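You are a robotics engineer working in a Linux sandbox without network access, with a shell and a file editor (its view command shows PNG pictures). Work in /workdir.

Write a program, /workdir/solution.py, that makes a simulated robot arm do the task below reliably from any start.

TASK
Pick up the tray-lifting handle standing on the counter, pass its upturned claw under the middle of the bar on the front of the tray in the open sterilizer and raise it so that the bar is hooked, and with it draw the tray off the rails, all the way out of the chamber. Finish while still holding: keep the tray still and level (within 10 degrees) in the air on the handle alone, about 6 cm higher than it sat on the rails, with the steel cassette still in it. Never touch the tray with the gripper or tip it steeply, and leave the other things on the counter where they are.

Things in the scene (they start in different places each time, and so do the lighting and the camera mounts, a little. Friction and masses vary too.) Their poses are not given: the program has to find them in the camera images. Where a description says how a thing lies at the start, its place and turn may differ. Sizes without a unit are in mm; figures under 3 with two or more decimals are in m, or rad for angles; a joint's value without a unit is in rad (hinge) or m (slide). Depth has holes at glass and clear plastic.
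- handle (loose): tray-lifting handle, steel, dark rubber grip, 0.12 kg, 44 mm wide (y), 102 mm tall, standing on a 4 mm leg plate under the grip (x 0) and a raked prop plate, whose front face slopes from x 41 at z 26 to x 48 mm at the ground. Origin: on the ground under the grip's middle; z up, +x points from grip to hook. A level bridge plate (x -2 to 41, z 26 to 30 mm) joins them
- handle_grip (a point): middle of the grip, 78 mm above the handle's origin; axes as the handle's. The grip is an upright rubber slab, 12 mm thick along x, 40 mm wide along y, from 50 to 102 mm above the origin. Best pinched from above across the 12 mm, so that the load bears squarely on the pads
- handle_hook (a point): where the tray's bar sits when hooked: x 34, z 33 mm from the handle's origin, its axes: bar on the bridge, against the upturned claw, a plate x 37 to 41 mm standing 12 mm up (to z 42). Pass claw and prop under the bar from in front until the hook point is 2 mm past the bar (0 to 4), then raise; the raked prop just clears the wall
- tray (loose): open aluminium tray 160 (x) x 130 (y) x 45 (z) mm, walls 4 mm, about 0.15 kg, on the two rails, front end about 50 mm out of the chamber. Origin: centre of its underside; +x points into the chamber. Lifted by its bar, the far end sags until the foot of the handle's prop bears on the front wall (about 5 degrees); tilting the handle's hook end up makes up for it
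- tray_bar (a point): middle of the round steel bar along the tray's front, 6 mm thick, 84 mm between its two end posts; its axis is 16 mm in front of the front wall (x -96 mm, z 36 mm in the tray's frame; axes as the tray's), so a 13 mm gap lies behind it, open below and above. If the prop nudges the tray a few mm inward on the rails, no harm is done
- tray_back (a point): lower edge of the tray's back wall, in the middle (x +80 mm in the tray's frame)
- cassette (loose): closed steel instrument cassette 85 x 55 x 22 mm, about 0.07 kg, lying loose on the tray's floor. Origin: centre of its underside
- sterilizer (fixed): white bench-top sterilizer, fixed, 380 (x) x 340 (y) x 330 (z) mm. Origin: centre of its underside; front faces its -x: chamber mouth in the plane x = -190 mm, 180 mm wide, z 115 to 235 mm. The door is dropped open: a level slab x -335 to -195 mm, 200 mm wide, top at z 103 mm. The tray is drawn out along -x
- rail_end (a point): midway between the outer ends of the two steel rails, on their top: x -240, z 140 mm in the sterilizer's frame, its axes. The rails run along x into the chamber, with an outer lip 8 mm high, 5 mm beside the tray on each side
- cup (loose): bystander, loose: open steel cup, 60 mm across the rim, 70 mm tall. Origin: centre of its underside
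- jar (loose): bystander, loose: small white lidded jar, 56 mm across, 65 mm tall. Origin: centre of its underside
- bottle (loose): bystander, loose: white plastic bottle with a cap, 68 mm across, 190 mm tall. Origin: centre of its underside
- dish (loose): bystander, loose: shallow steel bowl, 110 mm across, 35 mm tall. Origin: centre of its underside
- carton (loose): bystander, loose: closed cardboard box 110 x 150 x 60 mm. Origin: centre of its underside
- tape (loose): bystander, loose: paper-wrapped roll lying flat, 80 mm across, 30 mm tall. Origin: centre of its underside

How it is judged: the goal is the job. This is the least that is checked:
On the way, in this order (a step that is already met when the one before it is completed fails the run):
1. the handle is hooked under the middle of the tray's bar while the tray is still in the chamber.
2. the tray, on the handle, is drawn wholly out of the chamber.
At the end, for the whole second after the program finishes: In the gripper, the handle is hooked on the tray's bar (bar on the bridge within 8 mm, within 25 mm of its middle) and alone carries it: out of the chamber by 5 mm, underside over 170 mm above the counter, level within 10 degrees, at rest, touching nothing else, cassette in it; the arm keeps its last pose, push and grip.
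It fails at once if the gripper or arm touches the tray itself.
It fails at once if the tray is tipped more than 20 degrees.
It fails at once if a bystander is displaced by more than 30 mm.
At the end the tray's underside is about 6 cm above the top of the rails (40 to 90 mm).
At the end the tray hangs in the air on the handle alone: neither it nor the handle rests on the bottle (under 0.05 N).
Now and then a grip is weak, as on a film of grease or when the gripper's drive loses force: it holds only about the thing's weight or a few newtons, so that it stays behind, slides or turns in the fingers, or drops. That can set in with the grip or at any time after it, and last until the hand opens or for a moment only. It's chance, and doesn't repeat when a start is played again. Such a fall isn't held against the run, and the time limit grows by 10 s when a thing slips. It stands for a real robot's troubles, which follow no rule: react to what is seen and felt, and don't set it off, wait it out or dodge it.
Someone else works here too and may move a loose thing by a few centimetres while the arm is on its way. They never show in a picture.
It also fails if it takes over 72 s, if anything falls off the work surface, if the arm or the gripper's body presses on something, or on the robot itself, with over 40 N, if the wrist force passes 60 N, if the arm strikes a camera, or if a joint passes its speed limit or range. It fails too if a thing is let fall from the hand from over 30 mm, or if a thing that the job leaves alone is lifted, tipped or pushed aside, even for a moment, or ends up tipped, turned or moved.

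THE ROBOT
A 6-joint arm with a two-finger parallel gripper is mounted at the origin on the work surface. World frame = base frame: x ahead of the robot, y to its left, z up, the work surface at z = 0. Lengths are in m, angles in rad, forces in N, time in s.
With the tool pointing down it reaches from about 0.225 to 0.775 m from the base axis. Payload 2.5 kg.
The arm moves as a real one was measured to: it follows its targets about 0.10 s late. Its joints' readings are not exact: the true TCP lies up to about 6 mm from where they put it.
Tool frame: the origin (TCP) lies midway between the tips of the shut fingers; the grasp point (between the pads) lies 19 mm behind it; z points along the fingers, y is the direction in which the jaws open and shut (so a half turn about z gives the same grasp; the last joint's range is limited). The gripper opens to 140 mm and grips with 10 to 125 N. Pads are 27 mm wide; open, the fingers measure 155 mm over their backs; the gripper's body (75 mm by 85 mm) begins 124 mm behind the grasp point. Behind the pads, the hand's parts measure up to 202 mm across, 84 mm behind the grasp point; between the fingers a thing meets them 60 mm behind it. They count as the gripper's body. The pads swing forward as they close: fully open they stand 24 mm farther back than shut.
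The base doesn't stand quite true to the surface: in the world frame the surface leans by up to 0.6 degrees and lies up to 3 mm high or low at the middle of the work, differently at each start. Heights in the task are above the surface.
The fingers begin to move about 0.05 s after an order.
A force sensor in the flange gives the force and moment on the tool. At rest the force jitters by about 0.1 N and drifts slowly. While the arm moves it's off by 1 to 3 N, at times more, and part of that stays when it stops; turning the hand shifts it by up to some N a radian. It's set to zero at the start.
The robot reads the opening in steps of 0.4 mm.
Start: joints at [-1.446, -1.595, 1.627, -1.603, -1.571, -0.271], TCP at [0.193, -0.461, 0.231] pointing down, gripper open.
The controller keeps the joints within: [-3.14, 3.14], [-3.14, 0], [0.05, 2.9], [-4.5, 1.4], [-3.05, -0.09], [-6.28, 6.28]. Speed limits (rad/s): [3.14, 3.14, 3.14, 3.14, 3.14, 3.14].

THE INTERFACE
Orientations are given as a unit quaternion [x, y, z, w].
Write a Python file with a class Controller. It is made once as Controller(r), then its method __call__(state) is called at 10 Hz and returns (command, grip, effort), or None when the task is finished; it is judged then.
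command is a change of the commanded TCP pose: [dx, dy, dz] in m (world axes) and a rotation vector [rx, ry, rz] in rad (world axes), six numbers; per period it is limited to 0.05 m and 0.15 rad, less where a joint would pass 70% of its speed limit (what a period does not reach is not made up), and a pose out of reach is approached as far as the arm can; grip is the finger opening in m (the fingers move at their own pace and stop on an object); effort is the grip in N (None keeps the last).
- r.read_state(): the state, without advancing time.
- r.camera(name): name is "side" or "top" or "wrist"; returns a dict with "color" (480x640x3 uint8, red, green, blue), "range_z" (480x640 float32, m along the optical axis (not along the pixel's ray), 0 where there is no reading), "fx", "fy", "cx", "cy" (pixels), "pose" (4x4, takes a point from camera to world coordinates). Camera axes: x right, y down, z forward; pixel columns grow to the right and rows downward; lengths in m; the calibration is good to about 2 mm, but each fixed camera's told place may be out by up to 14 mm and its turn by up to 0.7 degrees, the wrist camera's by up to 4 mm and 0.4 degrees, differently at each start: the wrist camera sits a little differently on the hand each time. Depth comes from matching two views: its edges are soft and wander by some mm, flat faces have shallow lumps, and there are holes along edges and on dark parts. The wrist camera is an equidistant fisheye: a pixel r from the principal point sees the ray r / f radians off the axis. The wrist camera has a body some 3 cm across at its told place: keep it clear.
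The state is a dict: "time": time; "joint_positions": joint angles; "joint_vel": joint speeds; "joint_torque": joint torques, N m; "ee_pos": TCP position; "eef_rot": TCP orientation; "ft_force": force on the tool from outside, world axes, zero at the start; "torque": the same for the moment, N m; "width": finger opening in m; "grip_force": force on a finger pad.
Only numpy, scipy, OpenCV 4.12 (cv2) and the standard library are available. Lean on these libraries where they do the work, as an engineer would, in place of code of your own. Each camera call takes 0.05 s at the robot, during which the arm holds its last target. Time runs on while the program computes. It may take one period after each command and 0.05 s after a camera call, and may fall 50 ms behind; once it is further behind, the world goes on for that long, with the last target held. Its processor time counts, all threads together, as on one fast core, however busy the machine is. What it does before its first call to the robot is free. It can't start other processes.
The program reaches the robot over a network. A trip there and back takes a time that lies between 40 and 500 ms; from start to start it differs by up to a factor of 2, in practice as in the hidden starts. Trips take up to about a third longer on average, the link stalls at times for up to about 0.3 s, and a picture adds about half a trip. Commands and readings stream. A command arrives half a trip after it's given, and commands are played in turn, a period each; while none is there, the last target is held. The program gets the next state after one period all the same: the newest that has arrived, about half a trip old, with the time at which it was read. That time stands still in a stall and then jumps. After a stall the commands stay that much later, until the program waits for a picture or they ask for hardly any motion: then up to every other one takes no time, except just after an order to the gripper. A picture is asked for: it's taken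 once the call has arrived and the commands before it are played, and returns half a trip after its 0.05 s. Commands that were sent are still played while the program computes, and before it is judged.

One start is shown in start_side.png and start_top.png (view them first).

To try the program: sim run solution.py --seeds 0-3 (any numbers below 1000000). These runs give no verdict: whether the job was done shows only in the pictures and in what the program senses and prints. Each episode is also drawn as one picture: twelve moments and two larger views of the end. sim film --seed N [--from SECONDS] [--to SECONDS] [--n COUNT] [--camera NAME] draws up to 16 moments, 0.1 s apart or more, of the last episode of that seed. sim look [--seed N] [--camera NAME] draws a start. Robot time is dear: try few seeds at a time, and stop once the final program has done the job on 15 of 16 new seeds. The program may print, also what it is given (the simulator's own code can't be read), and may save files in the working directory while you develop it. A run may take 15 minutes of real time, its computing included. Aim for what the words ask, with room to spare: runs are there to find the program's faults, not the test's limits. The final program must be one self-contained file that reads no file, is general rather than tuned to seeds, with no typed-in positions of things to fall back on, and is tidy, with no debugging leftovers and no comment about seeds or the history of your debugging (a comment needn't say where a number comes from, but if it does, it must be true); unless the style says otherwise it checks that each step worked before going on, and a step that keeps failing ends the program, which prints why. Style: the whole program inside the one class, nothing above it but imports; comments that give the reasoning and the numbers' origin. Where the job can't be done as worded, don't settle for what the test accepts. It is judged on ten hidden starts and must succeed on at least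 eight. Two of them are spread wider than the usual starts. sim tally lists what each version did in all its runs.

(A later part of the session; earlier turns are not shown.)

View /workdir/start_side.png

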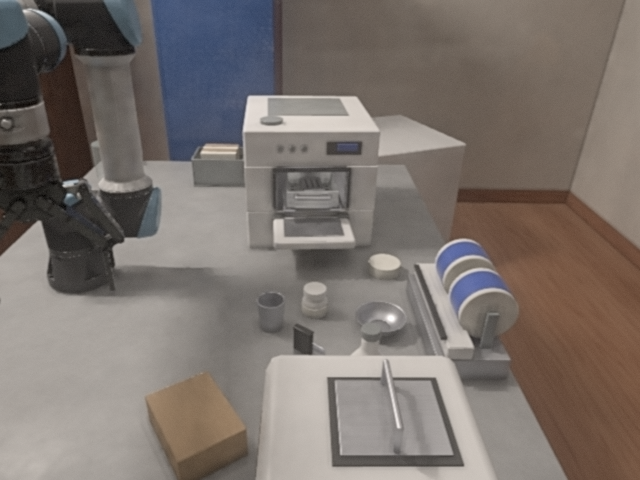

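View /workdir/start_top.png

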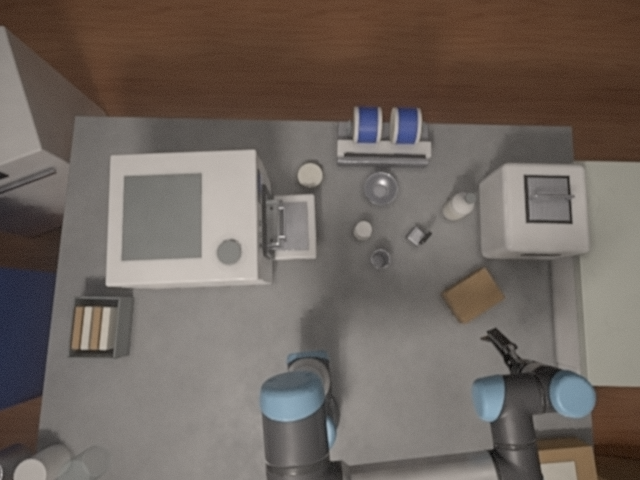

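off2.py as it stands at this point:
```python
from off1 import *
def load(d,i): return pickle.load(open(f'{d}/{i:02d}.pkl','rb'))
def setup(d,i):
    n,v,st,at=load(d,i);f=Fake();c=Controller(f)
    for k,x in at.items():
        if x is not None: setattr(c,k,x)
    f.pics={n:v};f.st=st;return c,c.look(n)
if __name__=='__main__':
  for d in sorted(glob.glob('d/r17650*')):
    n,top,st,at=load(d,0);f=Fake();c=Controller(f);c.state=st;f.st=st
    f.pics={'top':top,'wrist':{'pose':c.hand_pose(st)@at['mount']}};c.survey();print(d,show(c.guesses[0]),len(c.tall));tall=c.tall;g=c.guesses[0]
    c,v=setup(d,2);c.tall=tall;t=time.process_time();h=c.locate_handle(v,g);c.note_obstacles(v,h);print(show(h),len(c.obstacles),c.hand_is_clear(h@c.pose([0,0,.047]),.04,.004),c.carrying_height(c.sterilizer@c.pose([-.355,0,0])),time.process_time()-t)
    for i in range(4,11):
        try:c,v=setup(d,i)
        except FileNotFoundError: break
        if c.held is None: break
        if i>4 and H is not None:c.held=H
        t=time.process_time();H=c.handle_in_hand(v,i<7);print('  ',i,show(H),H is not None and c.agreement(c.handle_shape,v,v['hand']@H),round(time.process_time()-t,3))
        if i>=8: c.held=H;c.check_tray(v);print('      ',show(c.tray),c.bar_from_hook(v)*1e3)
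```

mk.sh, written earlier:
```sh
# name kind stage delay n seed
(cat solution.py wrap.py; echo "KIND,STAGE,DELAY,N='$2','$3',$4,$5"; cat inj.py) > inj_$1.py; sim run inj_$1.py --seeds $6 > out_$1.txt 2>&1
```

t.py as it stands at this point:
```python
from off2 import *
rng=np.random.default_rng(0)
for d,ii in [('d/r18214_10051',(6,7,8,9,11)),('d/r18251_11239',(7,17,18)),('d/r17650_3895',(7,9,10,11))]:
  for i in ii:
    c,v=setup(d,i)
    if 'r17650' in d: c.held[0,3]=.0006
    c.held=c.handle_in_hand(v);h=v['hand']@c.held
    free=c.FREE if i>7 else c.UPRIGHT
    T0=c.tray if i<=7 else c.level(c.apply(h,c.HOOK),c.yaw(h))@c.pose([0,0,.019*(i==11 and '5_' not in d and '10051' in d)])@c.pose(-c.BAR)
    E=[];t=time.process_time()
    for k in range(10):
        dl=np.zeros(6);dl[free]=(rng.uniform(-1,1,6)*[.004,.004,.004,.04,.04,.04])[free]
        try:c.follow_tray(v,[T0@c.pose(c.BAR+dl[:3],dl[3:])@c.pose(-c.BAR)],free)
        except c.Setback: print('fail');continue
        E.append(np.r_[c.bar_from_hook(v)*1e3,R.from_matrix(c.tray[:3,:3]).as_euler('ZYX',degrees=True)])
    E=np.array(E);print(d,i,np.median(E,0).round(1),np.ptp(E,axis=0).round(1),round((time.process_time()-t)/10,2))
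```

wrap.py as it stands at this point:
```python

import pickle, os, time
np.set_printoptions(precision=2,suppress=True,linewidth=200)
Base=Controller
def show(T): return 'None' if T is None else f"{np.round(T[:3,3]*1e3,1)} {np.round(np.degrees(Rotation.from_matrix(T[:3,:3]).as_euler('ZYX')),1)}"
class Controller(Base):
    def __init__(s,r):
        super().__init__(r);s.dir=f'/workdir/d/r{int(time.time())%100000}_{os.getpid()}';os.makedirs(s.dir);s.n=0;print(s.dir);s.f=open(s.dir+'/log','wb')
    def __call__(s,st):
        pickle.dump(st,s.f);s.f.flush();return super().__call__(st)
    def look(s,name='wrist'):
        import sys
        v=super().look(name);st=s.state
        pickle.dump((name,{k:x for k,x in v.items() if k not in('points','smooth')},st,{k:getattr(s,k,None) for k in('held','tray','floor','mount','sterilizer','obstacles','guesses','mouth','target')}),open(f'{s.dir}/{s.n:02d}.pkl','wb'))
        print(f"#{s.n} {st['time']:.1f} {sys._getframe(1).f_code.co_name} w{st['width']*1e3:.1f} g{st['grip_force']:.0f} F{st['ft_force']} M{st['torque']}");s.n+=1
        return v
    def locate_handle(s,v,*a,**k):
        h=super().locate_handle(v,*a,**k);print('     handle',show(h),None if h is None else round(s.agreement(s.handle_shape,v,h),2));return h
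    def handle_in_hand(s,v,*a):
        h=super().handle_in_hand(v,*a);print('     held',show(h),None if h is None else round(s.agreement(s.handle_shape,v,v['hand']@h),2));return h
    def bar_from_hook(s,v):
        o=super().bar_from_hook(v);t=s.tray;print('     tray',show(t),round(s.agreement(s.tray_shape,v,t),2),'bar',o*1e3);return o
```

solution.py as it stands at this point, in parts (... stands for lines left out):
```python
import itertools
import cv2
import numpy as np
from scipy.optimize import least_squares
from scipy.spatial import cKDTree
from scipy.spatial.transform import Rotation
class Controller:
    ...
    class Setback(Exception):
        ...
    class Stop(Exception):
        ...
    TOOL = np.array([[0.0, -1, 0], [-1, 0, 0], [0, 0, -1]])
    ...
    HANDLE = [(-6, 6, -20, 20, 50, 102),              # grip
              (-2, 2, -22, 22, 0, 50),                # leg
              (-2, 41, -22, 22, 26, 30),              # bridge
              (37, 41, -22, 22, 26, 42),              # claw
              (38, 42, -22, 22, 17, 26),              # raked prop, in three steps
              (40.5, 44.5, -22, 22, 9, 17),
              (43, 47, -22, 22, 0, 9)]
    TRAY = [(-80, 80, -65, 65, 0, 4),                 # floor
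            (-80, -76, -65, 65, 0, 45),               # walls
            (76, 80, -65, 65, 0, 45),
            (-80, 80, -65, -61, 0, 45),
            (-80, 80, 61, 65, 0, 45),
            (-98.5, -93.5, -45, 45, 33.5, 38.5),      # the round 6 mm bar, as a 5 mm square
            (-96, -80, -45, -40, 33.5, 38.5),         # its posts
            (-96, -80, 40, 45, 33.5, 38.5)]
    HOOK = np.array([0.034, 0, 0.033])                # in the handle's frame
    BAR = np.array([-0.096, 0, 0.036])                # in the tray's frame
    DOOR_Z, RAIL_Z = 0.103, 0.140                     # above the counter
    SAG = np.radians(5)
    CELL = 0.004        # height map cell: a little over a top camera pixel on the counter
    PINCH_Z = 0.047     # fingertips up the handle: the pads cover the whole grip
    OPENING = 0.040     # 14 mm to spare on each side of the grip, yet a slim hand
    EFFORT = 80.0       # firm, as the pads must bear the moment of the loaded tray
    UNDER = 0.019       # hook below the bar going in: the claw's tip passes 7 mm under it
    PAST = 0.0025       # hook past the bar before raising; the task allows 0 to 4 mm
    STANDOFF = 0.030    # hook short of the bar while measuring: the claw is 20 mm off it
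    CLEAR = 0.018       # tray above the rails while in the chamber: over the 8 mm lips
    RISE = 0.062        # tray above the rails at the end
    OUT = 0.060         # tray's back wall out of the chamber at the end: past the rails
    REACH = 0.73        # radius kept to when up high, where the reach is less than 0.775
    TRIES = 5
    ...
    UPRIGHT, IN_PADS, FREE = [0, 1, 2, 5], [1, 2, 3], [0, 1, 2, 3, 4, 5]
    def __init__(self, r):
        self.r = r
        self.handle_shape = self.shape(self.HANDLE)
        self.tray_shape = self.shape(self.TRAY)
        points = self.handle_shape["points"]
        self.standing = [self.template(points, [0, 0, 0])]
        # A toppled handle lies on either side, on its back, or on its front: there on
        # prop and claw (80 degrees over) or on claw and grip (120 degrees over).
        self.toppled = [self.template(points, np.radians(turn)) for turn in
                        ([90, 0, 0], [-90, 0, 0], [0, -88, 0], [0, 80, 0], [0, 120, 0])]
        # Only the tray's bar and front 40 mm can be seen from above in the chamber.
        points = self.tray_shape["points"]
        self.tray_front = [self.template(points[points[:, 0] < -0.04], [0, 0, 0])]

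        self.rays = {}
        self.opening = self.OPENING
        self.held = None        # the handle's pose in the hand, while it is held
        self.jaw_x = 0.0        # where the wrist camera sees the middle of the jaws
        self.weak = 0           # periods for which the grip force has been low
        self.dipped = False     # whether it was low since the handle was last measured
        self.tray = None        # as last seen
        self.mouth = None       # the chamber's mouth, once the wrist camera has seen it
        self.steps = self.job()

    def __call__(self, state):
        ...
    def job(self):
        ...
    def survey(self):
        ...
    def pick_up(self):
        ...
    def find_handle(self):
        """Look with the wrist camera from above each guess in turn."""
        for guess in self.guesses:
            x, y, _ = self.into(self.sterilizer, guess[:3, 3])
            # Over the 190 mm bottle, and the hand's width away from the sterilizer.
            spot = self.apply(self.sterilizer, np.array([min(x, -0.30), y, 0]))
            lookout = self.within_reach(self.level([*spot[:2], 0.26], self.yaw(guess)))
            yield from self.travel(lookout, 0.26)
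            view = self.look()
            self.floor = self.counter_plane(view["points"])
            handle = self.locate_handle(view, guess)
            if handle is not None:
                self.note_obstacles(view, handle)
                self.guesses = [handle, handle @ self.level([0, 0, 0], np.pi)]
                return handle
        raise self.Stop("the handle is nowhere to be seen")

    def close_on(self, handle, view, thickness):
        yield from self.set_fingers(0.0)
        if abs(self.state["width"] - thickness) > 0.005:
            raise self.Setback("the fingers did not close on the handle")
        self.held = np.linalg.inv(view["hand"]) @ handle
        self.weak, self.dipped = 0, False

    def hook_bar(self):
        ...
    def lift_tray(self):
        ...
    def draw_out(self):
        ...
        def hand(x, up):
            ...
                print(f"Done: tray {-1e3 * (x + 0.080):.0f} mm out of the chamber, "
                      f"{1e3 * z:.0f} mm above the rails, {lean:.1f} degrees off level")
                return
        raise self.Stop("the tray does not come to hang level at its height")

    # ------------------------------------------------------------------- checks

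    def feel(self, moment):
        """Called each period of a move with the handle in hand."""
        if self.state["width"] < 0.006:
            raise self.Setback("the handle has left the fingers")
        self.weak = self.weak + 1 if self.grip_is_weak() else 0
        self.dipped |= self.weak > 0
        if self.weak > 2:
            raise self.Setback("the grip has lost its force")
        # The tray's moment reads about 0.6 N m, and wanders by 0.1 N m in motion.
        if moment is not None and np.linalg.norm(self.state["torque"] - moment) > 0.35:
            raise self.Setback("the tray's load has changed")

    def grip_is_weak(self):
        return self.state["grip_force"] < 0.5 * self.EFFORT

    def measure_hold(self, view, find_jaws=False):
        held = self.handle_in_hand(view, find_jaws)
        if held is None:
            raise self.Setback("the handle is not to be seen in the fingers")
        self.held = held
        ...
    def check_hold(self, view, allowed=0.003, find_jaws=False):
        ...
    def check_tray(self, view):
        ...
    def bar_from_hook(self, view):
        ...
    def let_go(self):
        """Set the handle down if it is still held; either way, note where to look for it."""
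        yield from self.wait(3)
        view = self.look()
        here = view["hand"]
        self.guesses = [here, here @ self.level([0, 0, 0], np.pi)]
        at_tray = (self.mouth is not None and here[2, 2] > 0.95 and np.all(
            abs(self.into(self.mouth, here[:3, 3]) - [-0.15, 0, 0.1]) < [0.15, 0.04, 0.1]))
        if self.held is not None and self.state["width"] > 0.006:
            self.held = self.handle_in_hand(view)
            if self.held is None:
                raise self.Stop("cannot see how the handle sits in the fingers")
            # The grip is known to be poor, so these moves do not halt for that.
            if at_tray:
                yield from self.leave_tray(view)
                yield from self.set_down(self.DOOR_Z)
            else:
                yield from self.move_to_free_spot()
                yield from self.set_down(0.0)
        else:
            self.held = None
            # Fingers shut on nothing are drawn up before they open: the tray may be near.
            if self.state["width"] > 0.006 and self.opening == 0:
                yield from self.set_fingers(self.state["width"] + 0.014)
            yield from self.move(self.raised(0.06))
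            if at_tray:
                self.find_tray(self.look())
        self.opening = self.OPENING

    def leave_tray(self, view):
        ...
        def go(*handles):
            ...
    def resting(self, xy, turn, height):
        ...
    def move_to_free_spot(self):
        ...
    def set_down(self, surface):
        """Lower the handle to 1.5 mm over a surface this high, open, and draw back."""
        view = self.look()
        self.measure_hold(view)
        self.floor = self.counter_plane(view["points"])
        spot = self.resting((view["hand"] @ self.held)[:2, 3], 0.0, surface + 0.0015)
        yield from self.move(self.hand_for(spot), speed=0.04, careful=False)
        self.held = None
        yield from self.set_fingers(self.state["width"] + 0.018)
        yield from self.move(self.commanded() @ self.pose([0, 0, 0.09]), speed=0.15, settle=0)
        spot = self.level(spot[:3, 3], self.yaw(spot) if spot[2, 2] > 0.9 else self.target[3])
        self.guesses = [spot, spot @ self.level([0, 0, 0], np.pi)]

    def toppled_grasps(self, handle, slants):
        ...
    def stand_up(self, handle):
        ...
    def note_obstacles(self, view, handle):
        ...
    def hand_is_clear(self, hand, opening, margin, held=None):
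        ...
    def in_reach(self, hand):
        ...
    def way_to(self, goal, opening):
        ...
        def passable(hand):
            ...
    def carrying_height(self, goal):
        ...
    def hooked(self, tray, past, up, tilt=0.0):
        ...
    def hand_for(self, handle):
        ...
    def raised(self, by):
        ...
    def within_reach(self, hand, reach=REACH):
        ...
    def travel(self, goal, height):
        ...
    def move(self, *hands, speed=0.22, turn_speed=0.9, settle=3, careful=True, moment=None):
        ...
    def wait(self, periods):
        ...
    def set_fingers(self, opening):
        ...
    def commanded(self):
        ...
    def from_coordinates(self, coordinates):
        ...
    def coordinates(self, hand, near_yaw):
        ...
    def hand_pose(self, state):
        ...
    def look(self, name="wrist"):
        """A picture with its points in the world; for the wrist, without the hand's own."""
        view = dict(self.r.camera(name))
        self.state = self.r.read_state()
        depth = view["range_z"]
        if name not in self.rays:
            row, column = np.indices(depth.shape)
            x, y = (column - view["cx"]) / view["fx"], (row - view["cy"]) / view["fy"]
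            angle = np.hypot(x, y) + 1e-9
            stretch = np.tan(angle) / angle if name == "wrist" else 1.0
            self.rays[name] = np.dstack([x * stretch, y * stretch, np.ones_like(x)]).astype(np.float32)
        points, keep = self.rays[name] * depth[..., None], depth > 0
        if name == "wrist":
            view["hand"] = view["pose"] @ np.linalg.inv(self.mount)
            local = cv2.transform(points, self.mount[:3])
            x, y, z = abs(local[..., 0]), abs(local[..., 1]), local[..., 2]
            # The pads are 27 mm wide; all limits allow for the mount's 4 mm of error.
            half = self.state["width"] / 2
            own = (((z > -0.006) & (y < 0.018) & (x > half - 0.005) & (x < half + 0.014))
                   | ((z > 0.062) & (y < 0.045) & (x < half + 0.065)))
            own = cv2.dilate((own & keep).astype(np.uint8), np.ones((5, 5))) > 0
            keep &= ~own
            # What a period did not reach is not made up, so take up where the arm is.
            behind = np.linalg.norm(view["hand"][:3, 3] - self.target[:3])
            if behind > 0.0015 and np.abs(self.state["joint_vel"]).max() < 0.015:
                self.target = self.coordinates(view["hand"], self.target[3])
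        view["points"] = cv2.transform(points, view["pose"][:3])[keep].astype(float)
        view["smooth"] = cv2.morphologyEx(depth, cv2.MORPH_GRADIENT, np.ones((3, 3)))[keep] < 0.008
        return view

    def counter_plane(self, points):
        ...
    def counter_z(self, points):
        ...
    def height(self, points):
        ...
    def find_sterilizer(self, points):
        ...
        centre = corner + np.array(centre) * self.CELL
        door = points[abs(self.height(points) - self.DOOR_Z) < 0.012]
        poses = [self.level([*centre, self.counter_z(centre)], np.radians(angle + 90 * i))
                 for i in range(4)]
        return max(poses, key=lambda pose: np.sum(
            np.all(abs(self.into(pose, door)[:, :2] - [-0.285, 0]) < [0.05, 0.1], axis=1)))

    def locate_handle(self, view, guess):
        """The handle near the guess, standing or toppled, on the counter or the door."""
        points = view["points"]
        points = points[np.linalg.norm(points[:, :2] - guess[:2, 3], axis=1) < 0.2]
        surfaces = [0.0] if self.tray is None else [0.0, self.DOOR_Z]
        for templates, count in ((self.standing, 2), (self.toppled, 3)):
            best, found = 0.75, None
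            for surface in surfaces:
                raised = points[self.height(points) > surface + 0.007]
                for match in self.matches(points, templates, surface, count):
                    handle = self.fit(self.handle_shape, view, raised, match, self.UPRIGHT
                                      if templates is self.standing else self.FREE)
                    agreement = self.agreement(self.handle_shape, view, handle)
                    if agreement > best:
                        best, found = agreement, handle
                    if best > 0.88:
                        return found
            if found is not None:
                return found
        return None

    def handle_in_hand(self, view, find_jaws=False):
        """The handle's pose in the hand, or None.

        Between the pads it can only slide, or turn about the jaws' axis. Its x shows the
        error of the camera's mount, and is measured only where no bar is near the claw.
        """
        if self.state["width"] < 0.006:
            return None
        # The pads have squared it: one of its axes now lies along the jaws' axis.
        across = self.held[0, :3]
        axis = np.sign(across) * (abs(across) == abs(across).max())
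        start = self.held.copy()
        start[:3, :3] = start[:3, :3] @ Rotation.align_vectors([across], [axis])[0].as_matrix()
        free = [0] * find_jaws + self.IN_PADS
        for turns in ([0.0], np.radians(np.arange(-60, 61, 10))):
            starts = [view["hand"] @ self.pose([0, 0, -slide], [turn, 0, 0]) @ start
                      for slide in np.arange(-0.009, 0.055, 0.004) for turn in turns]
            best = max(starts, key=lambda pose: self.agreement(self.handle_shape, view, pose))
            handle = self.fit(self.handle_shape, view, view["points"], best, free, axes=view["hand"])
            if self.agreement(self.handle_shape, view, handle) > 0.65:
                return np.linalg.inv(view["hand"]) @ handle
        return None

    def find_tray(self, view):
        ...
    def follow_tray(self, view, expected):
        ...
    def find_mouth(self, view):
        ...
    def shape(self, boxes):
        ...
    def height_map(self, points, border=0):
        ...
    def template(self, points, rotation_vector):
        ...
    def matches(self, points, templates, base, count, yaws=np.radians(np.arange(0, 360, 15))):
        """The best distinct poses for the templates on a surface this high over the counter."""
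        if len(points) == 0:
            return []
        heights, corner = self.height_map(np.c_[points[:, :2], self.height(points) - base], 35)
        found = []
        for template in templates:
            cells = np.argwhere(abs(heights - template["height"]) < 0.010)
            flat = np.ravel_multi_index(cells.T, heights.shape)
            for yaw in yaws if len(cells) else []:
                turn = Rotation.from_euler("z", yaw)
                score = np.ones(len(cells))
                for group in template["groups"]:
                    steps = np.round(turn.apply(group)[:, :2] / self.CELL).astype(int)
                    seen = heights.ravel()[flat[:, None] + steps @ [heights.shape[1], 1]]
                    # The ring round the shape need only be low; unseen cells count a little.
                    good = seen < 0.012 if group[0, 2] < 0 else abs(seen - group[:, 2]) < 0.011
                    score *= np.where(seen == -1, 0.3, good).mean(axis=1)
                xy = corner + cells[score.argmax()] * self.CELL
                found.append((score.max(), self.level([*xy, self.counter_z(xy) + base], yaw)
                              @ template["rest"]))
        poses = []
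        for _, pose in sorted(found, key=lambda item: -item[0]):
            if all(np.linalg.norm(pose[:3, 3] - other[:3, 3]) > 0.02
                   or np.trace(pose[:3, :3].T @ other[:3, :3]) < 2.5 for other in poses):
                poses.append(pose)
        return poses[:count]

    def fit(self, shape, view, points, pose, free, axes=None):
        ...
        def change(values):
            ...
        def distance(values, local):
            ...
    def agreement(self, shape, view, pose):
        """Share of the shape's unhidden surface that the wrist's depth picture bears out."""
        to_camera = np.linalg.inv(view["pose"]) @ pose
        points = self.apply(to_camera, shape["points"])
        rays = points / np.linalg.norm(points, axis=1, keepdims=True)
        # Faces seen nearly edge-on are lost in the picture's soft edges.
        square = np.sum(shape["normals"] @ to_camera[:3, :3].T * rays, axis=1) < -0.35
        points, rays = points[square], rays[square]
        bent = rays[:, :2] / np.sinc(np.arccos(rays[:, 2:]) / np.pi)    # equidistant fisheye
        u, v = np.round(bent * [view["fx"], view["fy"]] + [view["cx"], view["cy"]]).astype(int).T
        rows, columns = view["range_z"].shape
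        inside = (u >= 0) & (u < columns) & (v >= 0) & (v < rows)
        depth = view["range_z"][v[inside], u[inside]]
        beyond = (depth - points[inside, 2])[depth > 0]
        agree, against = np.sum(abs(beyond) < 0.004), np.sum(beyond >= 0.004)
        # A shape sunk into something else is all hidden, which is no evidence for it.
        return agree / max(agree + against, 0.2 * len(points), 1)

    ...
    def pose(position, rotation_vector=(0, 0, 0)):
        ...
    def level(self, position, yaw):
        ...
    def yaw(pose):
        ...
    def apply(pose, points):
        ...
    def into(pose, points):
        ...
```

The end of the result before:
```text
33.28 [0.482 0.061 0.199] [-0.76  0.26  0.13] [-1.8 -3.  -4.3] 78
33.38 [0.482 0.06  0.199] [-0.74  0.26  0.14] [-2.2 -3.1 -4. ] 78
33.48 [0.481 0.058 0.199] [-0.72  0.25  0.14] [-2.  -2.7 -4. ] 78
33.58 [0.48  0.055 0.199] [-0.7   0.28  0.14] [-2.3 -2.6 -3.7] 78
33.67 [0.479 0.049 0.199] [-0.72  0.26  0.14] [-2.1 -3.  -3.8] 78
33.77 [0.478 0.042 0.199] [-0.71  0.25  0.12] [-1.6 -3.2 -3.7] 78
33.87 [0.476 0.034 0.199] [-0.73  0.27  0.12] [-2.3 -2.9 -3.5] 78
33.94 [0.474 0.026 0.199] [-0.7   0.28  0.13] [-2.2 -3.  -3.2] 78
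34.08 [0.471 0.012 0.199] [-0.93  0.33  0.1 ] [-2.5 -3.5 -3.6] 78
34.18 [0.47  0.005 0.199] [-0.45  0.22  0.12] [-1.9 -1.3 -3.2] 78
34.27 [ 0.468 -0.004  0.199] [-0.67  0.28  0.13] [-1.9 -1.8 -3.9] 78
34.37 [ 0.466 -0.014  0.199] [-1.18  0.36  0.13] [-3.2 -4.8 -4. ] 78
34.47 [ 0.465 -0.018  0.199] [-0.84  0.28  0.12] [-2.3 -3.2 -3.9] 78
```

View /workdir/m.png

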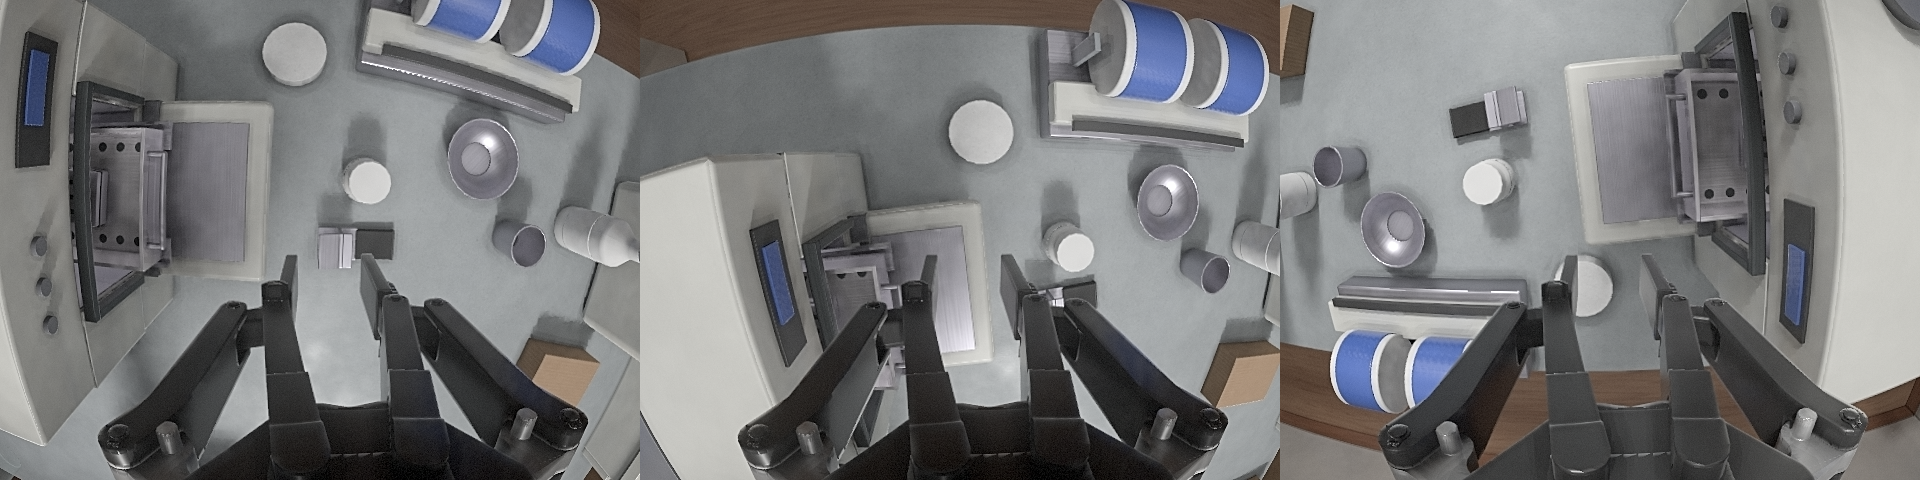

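```bash
cd /workdir; cat > ed.py <<'E'
s=open('solution.py').read()
def rep(a,b,n=1):
    global s
    assert s.count(a)==n,(s.count(a),a)
    s=s.replace(a,b)
def between(a,b,new):
    global s
    i=s.index(a);j=s.index(b,i);s=s[:i]+new+s[j:]
def save(): open('solution.py','w').write(s)
E
python3 - <<'E'
from ed import *
rep('''        self.tray_shape = self.shape(self.TRAY)
''','''        self.handle_parts = [self.shape(self.HANDLE[:1]), self.shape(self.HANDLE[1:])]
        self.tray_shape = self.shape(self.TRAY)
''')
between("    def locate_handle","    def handle_in_hand",'''    def locate_handle(self, view, guess):
        """The handle near the guess, standing or toppled, on the counter or the door."""
        points = view["points"]
        points = points[np.linalg.norm(points[:, :2] - guess[:2, 3], axis=1) < 0.22]
        surfaces = [0.0] if self.tray is None else [0.0, self.DOOR_Z]
        best, found = 0.65, None
        for (templates, free), surface in itertools.product(
                ((self.standing, self.UPRIGHT), (self.toppled, self.FREE)), surfaces):
            raised = points[self.height(points) > surface + 0.007]
            for match in self.matches(points, templates, surface, 3):
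                handle = self.fit(self.handle_shape, view, raised, match, free)
                # Grip and steel must each be borne out: the roll of tape passes for a bridge.
                agreement = min(self.agreement(part, view, handle) for part in self.handle_parts)
                if agreement > best:
                    best, found = agreement, handle
                if best > 0.8:
                    return found
        return found

''')
rep('''                xy = corner + cells[score.argmax()] * self.CELL
                found.append((score.max(), self.level([*xy, self.counter_z(xy) + base], yaw)
                              @ template["rest"]))
''','''                if score.max() > 0.1:
                    xy = corner + cells[score.argmax()] * self.CELL
                    at = self.level([*xy, self.counter_z(xy) + base], yaw)
                    found.append((score.max(), at @ template["rest"]))
''')
rep('''            x, y, _ = self.into(self.sterilizer, guess[:3, 3])
            # Over the 190 mm bottle, and the hand's width away from the sterilizer.
''','''            # Over the 190 mm bottle, the hand's width away from the sterilizer, and a
            # little aside, so that the fingers do not hide the place.
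            x, y, _ = self.into(self.sterilizer, self.apply(guess, np.array([0, 0.04, 0])))
''')
rep('''                self.guesses = [handle, handle @ self.level([0, 0, 0], np.pi)]
''','')
rep('''        self.guesses = [here, here @ self.level([0, 0, 0], np.pi)]
''','''        self.expect_handle(here[:3, 3], self.target[3])
''')
rep('''        spot = self.level(spot[:3, 3], self.yaw(spot) if spot[2, 2] > 0.9 else self.target[3])
        self.guesses = [spot, spot @ self.level([0, 0, 0], np.pi)]
''','''        self.expect_handle(spot[:3, 3], self.yaw(spot) if spot[2, 2] > 0.9 else self.target[3])

    def expect_handle(self, position, yaw):
        """Look there first, then round about: a handle that falls can tumble some way."""
        self.guesses = [self.level(position, yaw) @ self.pose([x, y, 0])
                        for x, y in ((0, 0), (0, 0.14), (-0.15, 0), (0, -0.12))]
''')
between("    def feel(","    def grip_is_weak",'''    def feel(self, moment):
        """Called each period of a move with the handle in hand."""
        if self.state["width"] < 0.006:
            raise self.Setback("the handle has left the fingers")
        self.dipped |= self.grip_is_weak()
        # The tray's moment reads about 0.6 N m, and wanders by 0.1 N m in motion.
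        unloaded = moment is not None and np.linalg.norm(self.state["torque"] - moment) > 0.35
        # A jolt, as after a stall of the link, does not last for three readings.
        self.alarms = [*self.alarms[-2:], self.state["time"]] if self.grip_is_weak() or unloaded else []
        self.alarms = sorted(set(self.alarms))
        if len(self.alarms) == 3:
            self.alarms = []
            raise self.Setback("the tray's load has changed" if unloaded else "the grip has lost its force")

''')
rep('''        self.alarms = [*self.alarms[-2:], self.state["time"]] if self.grip_is_weak() or unloaded else []
        self.alarms = sorted(set(self.alarms))
        if len(self.alarms) == 3:
            self.alarms = []
''','''        self.alarms = self.alarms | {self.state["time"]} if self.grip_is_weak() or unloaded else set()
        if len(self.alarms) == 3:
            self.alarms = set()
''')
rep("        self.weak = 0           # periods for which the grip force has been low\n        self.dipped = False     # whether it was low","        self.alarms = set()     # times of the latest readings, in a row, that felt wrong\n        self.dipped = False     # whether the grip force was low")
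rep("self.weak, self.dipped = 0, False","self.alarms, self.dipped = set(), False")
save()
E
cat > t.py <<'E'
from off2 import *
for d in sorted(glob.glob('d/r*')):
  n,top,st,at=load(d,0);f=Fake();c=Controller(f);c.state=st;f.st=st
  f.pics={'top':top,'wrist':{'pose':c.hand_pose(st)@at['mount']}};c.survey();g=c.guesses[0];print(d,[show(x) for x in c.guesses])
  for i in [1,2]+{'d/r18474_12799':[6,7,9,10,11,12,14,15],'d/r18189_9079':[6],'d/r18535_14023':[13,14],'d/r18251_11239':[10,11]}.get(d,[]):
    c,v=setup(d,i);t=time.process_time();h=c.locate_handle(v,g if i<3 else v['hand']);print('   ',i,show(h),h is not None and [round(c.agreement(p,v,h),2) for p in c.handle_parts],round(time.process_time()-t,2))
E
OMP_NUM_THREADS=1 python3 t.py
```

```text
d/r17650_3885 ['[721.6  30.3   3.6] [-105.    0.    0.]', '[729.3  24.5   3.5] [-150.    0.    0.]', '[626.   53.7   4. ] [0. 0. 0.]']
    1 [714.1  32.4   2. ] [-116.9    0.     0. ] [np.float64(0.82), np.float64(0.94)] 0.11
    2 [713.8  32.1   1.3] [-117.4    0.     0. ] [np.float64(1.0), np.float64(0.92)] 0.13
d/r17650_3889 ['[ 478.7 -303.2    8.5] [30.  0.  0.]', '[649.4 -76.9  11.8] [-15.   0.   0.]', '[494.6 -40.9  11.1] [-75.   0.   0.]']
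    1 [ 498.3 -394.9   29.9] [-87.3   3.3  89.2] [np.float64(1.0), np.float64(0.67)] 0.36
    2 [ 472.6 -302.7   -7.8] [19.4  0.   0. ] [np.float64(0.98), np.float64(0.99)] 0.1
d/r17650_3890 ['[526.6   0.6  -7. ] [165.   0.   0.]', '[618.5  76.7  -7.2] [15.  0.  0.]', '[520.7 -15.1  -7.1] [120.   0.   0.]']
    1 [526.4 -22.7  -2.9] [162.1   0.    0. ] [np.float64(0.86), np.float64(0.96)] 0.12
    2 [525.4 -22.4  -2.8] [162.3   0.    0. ] [np.float64(0.98), np.float64(1.0)] 0.12
d/r17650_3895 ['[ 401.4 -187.5    5.2] [-15.   0.   0.]', '[ 403.3 -179.8    5.2] [-60.   0.   0.]', '[686.7 -29.8   6.6] [30.  0.  0.]']
    1 [ 387.6 -143.9   -5.6] [-14.7   0.    0. ] [np.float64(0.76), np.float64(0.96)] 0.56
    2 [ 388.4 -144.9   -6.3] [-14.9   0.    0. ] [np.float64(1.0), np.float64(0.99)] 0.11
d/r18189_9079 ['[ 456.  -285.5   -5.3] [135.   0.   0.]', '[ 458.  -270.4   -5.3] [180.   0.   0.]', '[694.   57.6  -7.8] [0. 0. 0.]']
    1 [ 466.4 -285.7   -2.6] [137.7   0.    0. ] [np.float64(0.82), np.float64(0.92)] 0.09
    2 [ 466.2 -285.3   -2.6] [138.5   0.    0. ] [np.float64(1.0), np.float64(0.97)] 0.1
    6 [567.2 -54.6   2.4] [ -81.   -89.3 -153.7] [np.float64(0.98), np.float64(0.88)] 0.39
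d/r18214_10051 ['[ 558.7 -103.8   -8.4] [60.  0.  0.]', '[557.4  33.   -7.2] [-15.   0.   0.]', '[409.3 100.2  -6.5] [-150.    0.    0.]']
    1 [ 548.3 -100.1   -8.6] [50.9  0.   0. ] [np.float64(0.87), np.float64(0.97)] 0.09
    2 [ 549.  -100.5   -7.8] [52.2  0.   0. ] [np.float64(0.98), np.float64(0.98)] 0.1
d/r18251_11239 ['[645.4  -8.9   7.1] [-15.   0.   0.]', '[643.3  -5.2   7.1] [-60.   0.   0.]', '[646.7 -19.2   7.2] [30.  0.  0.]']
    1 [641.4  -1.3  -0.3] [-12.6   0.    0. ] [np.float64(0.92), np.float64(0.92)] 0.08
    2 [641.6  -2.1  -0. ] [-11.3   0.    0. ] [np.float64(0.98), np.float64(0.83)] 0.17
    10 [520.8 156.8 101.2] [66.5  0.   0. ] [np.float64(0.89), np.float64(0.99)] 0.3
    11 [521.2 157.2 101.3] [67.1  0.   0. ] [np.float64(0.94), np.float64(0.94)] 0.3
d/r18474_12799 ['[ 456.  -285.5   -5.3] [135.   0.   0.]', '[ 458.  -270.4   -5.3] [180.   0.   0.]', '[694.   57.6  -7.8] [0. 0. 0.]']
    1 [ 466.4 -285.7   -2.6] [137.7   0.    0. ] [np.float64(0.82), np.float64(0.92)] 0.09
    2 [ 466.4 -285.3   -2.6] [138.6   0.    0. ] [np.float64(1.0), np.float64(0.96)] 0.1
    6 [552.8 -38.    2.4] [-173.7  -89.8  -87.1] [np.float64(0.98), np.float64(0.9)] 0.34
    7 None False 0.57
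    9 None False 0.6
    10 [554.2 -40.9   2.4] [-142.3  -89.9 -117.4] [np.float64(0.97), np.float64(0.89)] 0.44
    11 [554.8 -40.9   2.2] [-23.1 -89.9 122.4] [np.float64(0.98), np.float64(0.94)] 0.47
    12 None False 0.92
    14 [554.5 -40.5   2.5] [  1.4 -89.8  98.6] [np.float64(0.97), np.float64(0.93)] 0.28
    15 None False 0.99
d/r18535_14023 ['[ 558.7 -103.8   -8.4] [60.  0.  0.]', '[557.4  33.   -7.2] [-15.   0.   0.]', '[409.3 100.2  -6.5] [-150.    0.    0.]']
    1 [ 548.3 -100.1   -8.6] [50.9  0.   0. ] [np.float64(0.87), np.float64(0.97)] 0.08
    2 [ 548.8 -100.6   -7.9] [52.3  0.   0. ] [np.float64(1.0), np.float64(0.97)] 0.12
    13 [479.8  48.6  93.4] [81.6  0.   0. ] [np.float64(1.0), np.float64(1.0)] 0.31
    14 [480.3  48.9  93.5] [82.9  0.   0. ] [np.float64(1.0), np.float64(0.98)] 0.22
```

```bash
cd /workdir; python3 - <<'E'
from ed import *
between("    def locate_handle","    def handle_in_hand",'''    def locate_handle(self, view, guess):
        """The handle near the guess. It starts standing on the counter; once it has been
        in the hand, it may also have toppled, or be on the door."""
        points = view["points"]
        points = points[np.linalg.norm(points[:, :2] - guess[:2, 3], axis=1) < 0.22]
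        kinds = itertools.product(((self.standing, self.UPRIGHT), (self.toppled, self.FREE)),
                                  (0.0, self.DOOR_Z))
        best, found = 0.65, None
        for (templates, free), surface in itertools.islice(kinds, 4 if self.handled else 1):
            raised = points[self.height(points) > surface + 0.007]
            for match in self.matches(points, templates, surface, 3):
                handle = self.fit(self.handle_shape, view, raised, match, free)
                score = self.handle_score(view, raised, handle)
                lowest = self.height(self.apply(handle, self.handle_shape["points"])).min()
                if score > best and abs(lowest - surface) < 0.008:
                    best, found = score, handle
                if best > 0.8:
                    return found
        return found

    def handle_score(self, view, raised, handle):
        """The least of three shares, lest the roll of tape or the carton pass for the handle:
        of its grip and of its steel borne out, and of the points round it that lie on it."""
        local = self.into(handle, raised)
        local = local[np.all(abs(local - [0.021, 0, 0.051]) < [0.033, 0.028, 0.057], axis=1)]
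        on_it = cKDTree(self.handle_shape["points"]).query(local)[0] < 0.005
        return min(on_it.sum() / max(len(local), 1),
                   *(self.agreement(part, view, handle) for part in self.handle_parts))

''')
rep("        self.jaw_x = 0.0  ","        self.handled = False    # whether the fingers have closed on it yet\n        self.jaw_x = 0.0  ")
rep('''        yield from self.set_fingers(0.0)
''','''        self.handled = True
        yield from self.set_fingers(0.0)
''')
rep('''        return view

    def counter_plane''','''        view["nearest"] = cv2.erode(np.where(depth > 0, depth, np.inf), np.ones((3, 3)))
        return view

    def counter_plane''')
rep('''        depth = view["range_z"][v[inside], u[inside]]
        beyond = (depth - points[inside, 2])[depth > 0]
        agree, against = np.sum(abs(beyond) < 0.004), np.sum(beyond >= 0.004)
''','''        pixels, z = (v[inside], u[inside]), points[inside, 2]
        depth, nearest = view["range_z"][pixels], view["nearest"][pixels]
        # Edges wander, so a point counts against only if its neighbours see past it too.
        agree, against = np.sum(abs(depth - z) < 0.004), np.sum((depth > 0) & (nearest > z + 0.004))
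''')
save()
E
sed -i "s/k not in('points','smooth')/k not in('points','smooth','nearest')/" wrap.py
sed -i 's/c,v=setup(d,i);t=/c,v=setup(d,i);c.handled=True;t=/; s/\[round(c.agreement(p,v,h),2) for p in c.handle_parts\]/np.round([c.agreement(p,v,h) for p in c.handle_parts]+[c.handle_score(v,v["points"][c.height(v["points"])>.007+.103*(h[2,3]>.08)],h)],2)/' t.py;  OMP_NUM_THREADS=1 python3 t.py | cut -c1-110
```

```text
d/r17650_3885 ['[721.6  30.3   3.6] [-105.    0.    0.]', '[729.3  24.5   3.5] [-150.    0.    0.]', '[626.   
    1 [714.1  32.4   2. ] [-116.9    0.     0. ] [1.   0.99 0.96] 0.15
    2 [713.8  32.1   1.3] [-117.4    0.     0. ] [1.   1.   0.97] 0.15
d/r17650_3889 ['[ 478.7 -303.2    8.5] [30.  0.  0.]', '[649.4 -76.9  11.8] [-15.   0.   0.]', '[494.6 -40.9  
    1 None False 0.77
    2 [ 472.6 -302.7   -7.8] [19.4  0.   0. ] [1.   1.   0.96] 0.13
d/r17650_3890 ['[526.6   0.6  -7. ] [165.   0.   0.]', '[618.5  76.7  -7.2] [15.  0.  0.]', '[520.7 -15.1  -7.
    1 [526.4 -22.7  -2.9] [162.1   0.    0. ] [1.   0.99 0.96] 0.15
    2 [525.4 -22.4  -2.8] [162.3   0.    0. ] [1.   1.   0.98] 0.15
d/r17650_3895 ['[ 401.4 -187.5    5.2] [-15.   0.   0.]', '[ 403.3 -179.8    5.2] [-60.   0.   0.]', '[686.7 -
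    1 None False 0.59
    2 [ 388.4 -144.9   -6.3] [-14.9   0.    0. ] [1.   1.   0.98] 0.12
d/r18189_9079 ['[ 456.  -285.5   -5.3] [135.   0.   0.]', '[ 458.  -270.4   -5.3] [180.   0.   0.]', '[694.   
    1 [ 466.4 -285.7   -2.6] [137.7   0.    0. ] [1.   0.99 0.94] 0.1
    2 [ 466.2 -285.3   -2.6] [138.5   0.    0. ] [1.   1.   0.98] 0.13
    6 [567.2 -54.6   2.4] [ -81.   -89.3 -153.7] [1.   0.92 0.92] 0.47
d/r18214_10051 ['[ 558.7 -103.8   -8.4] [60.  0.  0.]', '[557.4  33.   -7.2] [-15.   0.   0.]', '[409.3 100.2 
    1 [ 548.3 -100.1   -8.6] [50.9  0.   0. ] [1.   0.99 0.96] 0.12
    2 [ 549.  -100.5   -7.8] [52.2  0.   0. ] [1.   0.99 0.97] 0.13
d/r18251_11239 ['[645.4  -8.9   7.1] [-15.   0.   0.]', '[643.3  -5.2   7.1] [-60.   0.   0.]', '[646.7 -19.2 
    1 [641.4  -1.3  -0.3] [-12.6   0.    0. ] [1.   1.   0.97] 0.1
    2 [641.8  -2.1  -0. ] [-11.9   0.    0. ] [1.   0.91 0.91] 0.11
    10 [520.8 156.8 101.2] [66.9  0.   0. ] [1.   1.   0.76] 0.96
    11 [521.  156.9 101.4] [66.8  0.   0. ] [1.   1.   0.79] 0.99
d/r18474_12799 ['[ 456.  -285.5   -5.3] [135.   0.   0.]', '[ 458.  -270.4   -5.3] [180.   0.   0.]', '[694.  
    1 [ 466.4 -285.7   -2.6] [137.7   0.    0. ] [1.   0.99 0.94] 0.1
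    2 [ 466.4 -285.3   -2.6] [138.6   0.    0. ] [1.   1.   0.98] 0.12
    6 [552.8 -38.    2.4] [-173.7  -89.8  -87.1] [1.   1.   0.94] 0.4
    7 None False 0.75
    9 None False 0.72
    10 [554.2 -40.9   2.4] [-142.3  -89.9 -117.4] [1.   0.97 0.93] 0.53
    11 [554.8 -40.9   2.2] [-23.1 -89.9 122.4] [1.   1.   0.96] 0.45
    12 None False 0.9
    14 [554.5 -40.5   2.5] [  1.4 -89.8  98.6] [1.   0.99 0.95] 0.23
    15 None False 0.96
d/r18535_14023 ['[ 558.7 -103.8   -8.4] [60.  0.  0.]', '[557.4  33.   -7.2] [-15.   0.   0.]', '[409.3 100.2 
    1 [ 548.3 -100.1   -8.6] [50.9  0.   0. ] [1.   0.99 0.96] 0.09
    2 [ 548.8 -100.6   -7.9] [52.3  0.   0. ] [1.   1.   0.97] 0.11
    13 [479.8  48.6  93.4] [81.6  0.   0. ] [1.   1.   0.84] 0.31
    14 [480.3  48.9  93.5] [82.9  0.   0. ] [1.   1.   0.85] 0.3
```

```bash
cd /workdir; cat > t2.py <<'E'
from off2 import *
ims=[]
for d in('d/r17650_3889','d/r17650_3895'):
    c,v=setup(d,1);c.floor=c.counter_plane(v['points']);P=v['points'];P=P[np.linalg.norm(P[:,:2]-v['hand'][:2,3],axis=1)<.22];raised=P[c.height(P)>.007]
    print(load(d,1)[3]['floor'],c.floor)
    for m in c.matches(P,c.standing,0,3):
        h=c.fit(c.handle_shape,v,raised,m,c.UPRIGHT);print(show(m),show(h),c.handle_score(v,raised,h))
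E
python3 t2.py
```

```text
[0.0068 0.0093 0.008 ] [-0.0053  0.0136 -0.0013]
[ 456.2 -295.3   -7.7] [30.  0.  0.] [ 455.  -294.    -7.7] [21.4  0.   0. ] 0.9634146341463414
[ 450.9 -285.1   -7.5] [-15.   0.   0.] [ 454.7 -293.9   -7.7] [20.3  0.   0. ] 0.9623268698060942
[ 463.9 -305.2   -7.9] [75.  0.  0.] [ 456.5 -293.7   -7.6] [22.7  0.   0. ] 0.9050279329608939
[ 0.0077 -0.0048  0.0013] [ 0.008   0.0139 -0.0067]
[ 388.5 -142.3   -5.6] [-15.   0.   0.] [ 387.6 -143.9   -5.7] [-14.2   0.    0. ] 0.969415619879847
[ 385.9 -156.6   -5.8] [30.  0.  0.] [ 389.8 -144.5   -5.7] [-11.   0.   0.] 0.8888888888888888
[ 390.4 -134.6   -5.4] [-60.   0.   0.] [ 387.6 -143.8   -5.7] [-14.4   0.    0. ] 0.9694323144104804
```

```bash
cd /workdir; python3 - <<'E'
from ed import *
rep('''        return min(on_it.sum() / max(len(local), 1),
''','''        # Some 15 % may be the smear of its own edges, or the tray's bar above it.
        return min(on_it.sum() / max(len(local), 1) + 0.15,
''')
save()
E
sed -i 's/^        return v$/        return v/' wrap.py
sh mk.sh a drop hook 1.6 4 3-4; sh mk.sh b drop draw 0.6 4 1; cat out_a.txt out_b.txt | cut -c1-150
```

```text
seed 3: stopped at 19.32 s: the force at the wrist passed 60 N (19.32 s, 1.26 s of it while the program computed)
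  peaks (forces smoothed over 0.04 s; joint_speed as a share of its limit): {'wrist_N': 60.44, 'joint_speed': 0.67}; upsets: ['handle was moved 25 mm 
  printed:
    /workdir/d/r18732_15616
    #0 0.2 survey w139.9 g0 F[-0.22  0.08  0.07] M[ 0. -0. -0.]
    #1 2.9 find_handle w40.1 g0 F[ 0.13 -1.67 -0.4 ] M[-0.    0.02  0.02]
         handle [ 389.3 -144.2   -6.2] [-12.5   0.    0. ] 1.0
    #2 4.3 pick_up w40.1 g0 F[ 0.14 -1.18  0.38] M[-0.03 -0.    0.  ]
         handle [ 388.7 -144.8   -6.3] [-13.8   0.    0. ] 1.0
    #3 6.0 pick_up w40.1 g0 F[ 0.74 -0.86  0.25] M[-0.02  0.    0.  ]
    #4 7.1 pick_up w10.6 g78 F[ 0.16 -1.02 -2.02] M[0.   0.02 0.  ]
         held [  0.3   0.4 -47. ] [-0.   0.   0.9] 1.0
    INJECT 8.7667
    Setback at 9.2 s: the grip has lost its force
    #5 9.6 let_go w0.0 g0 F[-1.16 -0.09 -0.17] M[ 0.    0.05 -0.01]
    #6 11.4 find_handle w40.1 g0 F[-0.47 -0.02 -0.41] M[ 0.01  0.04 -0.01]
         handle [ 493.  -131.5   17.3] [11.7 -1.  92.5] 0.97
    #7 13.7 stand_up w38.2 g0 F[ 0.21 -0.46  0.41] M[-1.03 -0.17 -0.  ]
    #8 15.4 stand_up w38.2 g0 F[ 0.03 -0.5   0.45] M[-1.02 -0.16 -0.02]
seed 4: ran (60.03 s, 2.32 s of it while the program computed)
  peaks (forces smoothed over 0.04 s; joint_speed as a share of its limit): {'wrist_N': 5.28, 'joint_speed': 0.5}
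  printed:
    /workdir/d/r18732_15617
    #0 0.2 survey w139.9 g0 F[0.14 0.04 0.12] M[0.   0.   0.01]
    #1 3.3 find_handle w40.1 g0 F[ 6.84 -0.07 -0.08] M[-0.   -0.2   0.08]
         handle [ 466.3 -284.6   -2.5] [138.2   0.    0. ] 1.0
    #2 4.8 pick_up w40.1 g0 F[7.07 0.44 0.57] M[ 0.01 -0.22  0.08]
         handle [ 466.1 -285.1   -2.5] [138.3   0.    0. ] 1.0
    #3 6.4 pick_up w40.1 g0 F[7.41 0.32 0.43] M[-0.   -0.2   0.08]
    Setback at 7.2 s: the grip has lost its force
    #4 7.6 let_go w11.3 g30 F[ 7.59  0.41 -1.61] M[ 0.01 -0.23  0.08]
         held [ -0.    0.7 -47. ] [-0.   0.   0.3] 1.0
    #5 8.6 set_down w11.3 g30 F[ 7.77  0.96 -1.68] M[ 0.02 -0.22  0.08]
         held [ -0.    0.5 -47. ] [-0.   0.   0.2] 1.0
    #6 12.0 find_handle w40.1 g0 F[ 7.92  0.73 -0.23] M[ 0.04 -0.24  0.1 ]
         handle [ 465.8 -284.9   -2.2] [140.1   0.    0. ] 0.99
    #7 13.4 pick_up w40.1 g0 F[7.31 0.79 0.67] M[ 0.02 -0.2   0.08]
         handle [ 466.2 -284.9   -2.5] [140.2   0.    0. ] 1.0
    #8 15.1 pick_up w40.1 g0 F[7.51 0.11 0.32] M[-0.01 -0.22  0.09]
    #9 16.2 pick_up w10.6 g78 F[ 7.35  0.37 -1.57] M[ 0.02 -0.21  0.09]
         held [  0.5   0.6 -47. ] [-0.   0.   0.3] 1.0
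    INJECT 17.8667
    Setback at 18.3 s: the grip has lost its force
    #10 18.7 let_go w0.0 g0 F[ 4.9  -1.95  0.14] M[-0.08 -0.12  0.05]
    #11 20.4 find_handle w40.1 g0 F[ 5.87 -1.31  0.08] M[-0.04 -0.16  0.06]
         handle [547.2 -80.4   2.1] [ -83.   -89.3 -127.4] 0.99
    #12 22.6 stand_up w69.9 g0 F[ 2.13 -1.35  0.43] M[-0.06 -0.03  0.01]
    #13 24.2 stand_up w69.9 g0 F[ 1.82 -1.29  0.5 ] M[-0.06 -0.03  0.01]
    #14 27.2 set_down w41.6 g79 F[-0.11  4.25 -1.29] M[0.16 0.04 0.  ]
         held [-0.5 31.5 -3.4] [-90. -90. 180.] 0.98
    #15 31.1 find_handle w40.1 g0 F[-0.25  3.41 -0.38] M[ 0.11  0.04 -0.01]
         handle [549.7 -79.2   2. ] [ -6.5 -89.1  66.8] 0.96
    #16 33.3 stand_up w69.9 g0 F[-1.22  2.52 -0.71] M[-1.18  0.69  0.06]
    #17 34.9 stand_up w69.9 g0 F[-1.04  2.48 -0.86] M[-1.17  0.67  0.06]
    #18 38.6 set_down w41.2 g79 F[ 3.87  6.42 -0.89] M[ 0.55 -1.71 -0.12]
         held [  0.5   6.3 -20.5] [ 90.  -44.4   0. ] 0.97
    #19 43.8 find_handle w40.1 g0 F[0.37 0.8  0.02] M[ 0.01  0.01 -0.02]
         handle [495.9 -75.6  -3.7] [15.6  0.   0. ] 0.99
    #20 45.3 pick_up w40.1 g0 F[-0.08  0.73  0.16] M[ 0.01  0.01 -0.01]
         handle [495.5 -77.2  -3.3] [13.9  0.   0. ] 1.0
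    #21 46.9 pick_up w40.1 g0 F[-0.    0.71  0.42] M[ 0.01  0.02 -0.02]
    #22 48.0 pick_up w10.6 g78 F[ 0.18  0.92 -1.82] M[ 0.02  0.02 -0.01]
         held [ -0.    0.3 -46.8] [0.  0.  0.8] 1.0
    #23 51.1 hook_bar w10.6 g78 F[ 4.71 -1.98 -1.6 ] M[-0.08 -0.09  0.05]
         held [  0.4   0.5 -50.1] [0.  0.  0.9] 1.0
    #24 52.3 hook_bar w10.6 g78 F[ 5.25 -1.95 -1.04] M[-0.09 -0.1   0.06]
         held [  0.2   0.4 -50.1] [0.  0.  0.9] 1.0
    #25 53.6 hook_bar w10.6 g78 F[ 5.46 -2.26 -1.09] M[-0.1  -0.1   0.05]
         held [  0.2   0.4 -50.1] [0.  0.  0.8] 1.0
         tray [598.2 210.  136.2] [95.7 -0.3  1. ] 0.97 bar [-2.51 -0.91 18.62]
    #26 55.3 lift_tray w10.6 g78 F[ 5.   -1.51 -4.44] M[-0.66 -0.14  0.04]
         held [  0.2   0.4 -50.3] [0.  0.  0.8] 1.0
         tray [597.9 209.2 153.1] [95.9  0.1  0.8] 0.9 bar [-0.34  0.07  0.29]
    #27 58.6 draw_out w10.6 g78 F[ 5.11 -1.76 -4.54] M[-0.67 -0.16  0.04]
         held [  0.2   0.6 -50.1] [0. 0. 1.] 1.0
         tray [616.6  31.5 198.5] [97.2 -0.1  0.8] 1.0 bar [-0.46  0.19  0.19]
    Done: tray 61 mm out of the chamber, 62 mm above the rails, 0.8 degrees off level
seed 3 drawn, picture: /workdir/pics/film_15_3.png
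seed 4 drawn, picture: /workdir/pics/film_15_4.png
2 run
seed 1: ran (35.1 s, 1.84 s of it while the program computed)
  peaks (forces smoothed over 0.04 s; joint_speed as a share of its limit): {'wrist_N': 5.43, 'joint_speed': 0.42}
  printed:
    /workdir/d/r18832_18277
    #0 0.3 survey w139.9 g0 F[-0.03  0.01  0.05] M[ 0.01 -0.    0.  ]
    #1 4.0 find_handle w40.1 g0 F[-3.41 10.42 -0.34] M[0.05 0.03 0.15]
         handle [525.4 -22.6  -3. ] [162.2   0.    0. ] 0.98
    #2 5.5 pick_up w40.1 g0 F[-3.19 10.78  0.46] M[0.07 0.02 0.14]
         handle [525.5 -22.3  -2.8] [162.3   0.    0. ] 1.0
    #3 7.2 pick_up w40.1 g0 F[-2.9  10.48  0.3 ] M[0.06 0.03 0.13]
    #4 8.4 pick_up w10.6 g78 F[-3.13 10.66 -1.45] M[0.06 0.04 0.16]
         held [  3.1   0.8 -47.1] [0.  0.  0.5] 1.0
    #5 11.2 hook_bar w10.6 g78 F[ 2.19  6.47 -0.83] M[-0.    0.02  0.11]
         held [  3.1   0.8 -47.1] [0.  0.  0.6] 1.0
    #6 12.4 hook_bar w10.6 g78 F[ 2.02  6.39 -0.65] M[0.01 0.04 0.11]
         held [  3.1   0.5 -47.1] [0.  0.  0.4] 1.0
    #7 13.8 hook_bar w10.6 g78 F[ 2.12  6.47 -1.25] M[0.03 0.03 0.12]
         held [  3.1   0.7 -47. ] [0.  0.  0.6] 1.0
         tray [529.7 211.7 137.5] [96.6 -0.3  1. ] 1.0 bar [-2.85 -0.98 18.53]
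    #8 15.5 lift_tray w10.6 g78 F[ 2.04  6.53 -4.24] M[-0.59  0.02  0.12]
         held [  3.1   0.7 -47.1] [0.  0.  0.6] 1.0
         tray [529.2 211.1 154.9] [97.  -0.1  0.9] 1.0 bar [-0.27 -0.09  0.24]
    INJECT 16.1333
    Halted at 16.5 s: the tray's load has changed
    #9 17.0 draw_out w0.0 g0 F[1.75 6.84 0.01] M[-0.16  0.02  0.12]
         held None None
    Setback at 17.0 s: the handle is not to be seen in the fingers
    #10 17.5 let_go w0.0 g0 F[2.03 6.81 0.04] M[-0.13  0.01  0.12]
    #11 18.5 let_go w0.0 g0 F[ 1.98  6.2  -0.11] M[-0.14  0.01  0.12]
    #12 19.5 find_handle w40.1 g0 F[2.83 6.75 0.11] M[ 0.02 -0.01  0.11]
         handle [561.1  60.3  96.6] [123.6   0.    0. ] 1.0
    #13 21.0 pick_up w40.1 g0 F[0.08 8.49 0.11] M[0.04 0.01 0.13]
         handle [560.6  57.2  96.7] [124.7   0.    0. ] 1.0
    #14 22.8 pick_up w40.1 g0 F[0.46 9.35 0.71] M[0.05 0.   0.15]
    #15 24.0 pick_up w10.6 g78 F[ 0.64  9.22 -1.54] M[0.03 0.03 0.14]
         held [  3.1   1.1 -47. ] [0.  0.  0.9] 1.0
    #16 26.2 hook_bar w10.6 g78 F[ 2.36  7.16 -1.08] M[0.01 0.03 0.12]
         held [  3.    1.  -47.1] [0.  0.  0.7] 1.0
    #17 27.5 hook_bar w10.6 g78 F[ 1.79  6.79 -1.04] M[-0.    0.04  0.1 ]
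         held [  2.9   1.2 -47.2] [0.  0.  0.8] 1.0
    #18 28.9 hook_bar w10.6 g78 F[ 2.18  6.29 -1.2 ] M[-0.    0.05  0.11]
         held [  2.9   1.1 -47.1] [0.  0.  0.8] 1.0
         tray [531.9 185.3 137.6] [97.4 -0.5  1. ] 1.0 bar [-2.59 -0.47 18.05]
    #19 30.7 lift_tray w10.6 g78 F[ 2.25  6.88 -3.94] M[-0.6   0.03  0.13]
         held [  2.9   1.3 -47.2] [0.  0.  0.9] 1.0
         tray [531.8 184.8 154.5] [97.6 -0.1  1. ] 1.0 bar [-0.04 -0.53  0.18]
    #20 33.7 draw_out w10.6 g78 F[ 1.92  6.55 -3.78] M[-0.57  0.04  0.12]
         held [  2.9   1.2 -47.2] [0.  0.  0.9] 1.0
         tray [548.1  42.6 199.4] [96.5  0.   0.9] 1.0 bar [-0.22 -0.28  0.16]
    Done: tray 60 mm out of the chamber, 62 mm above the rails, 0.9 degrees off level
seed 1 drawn, picture: /workdir/pics/film_16_1.png
1 run
```

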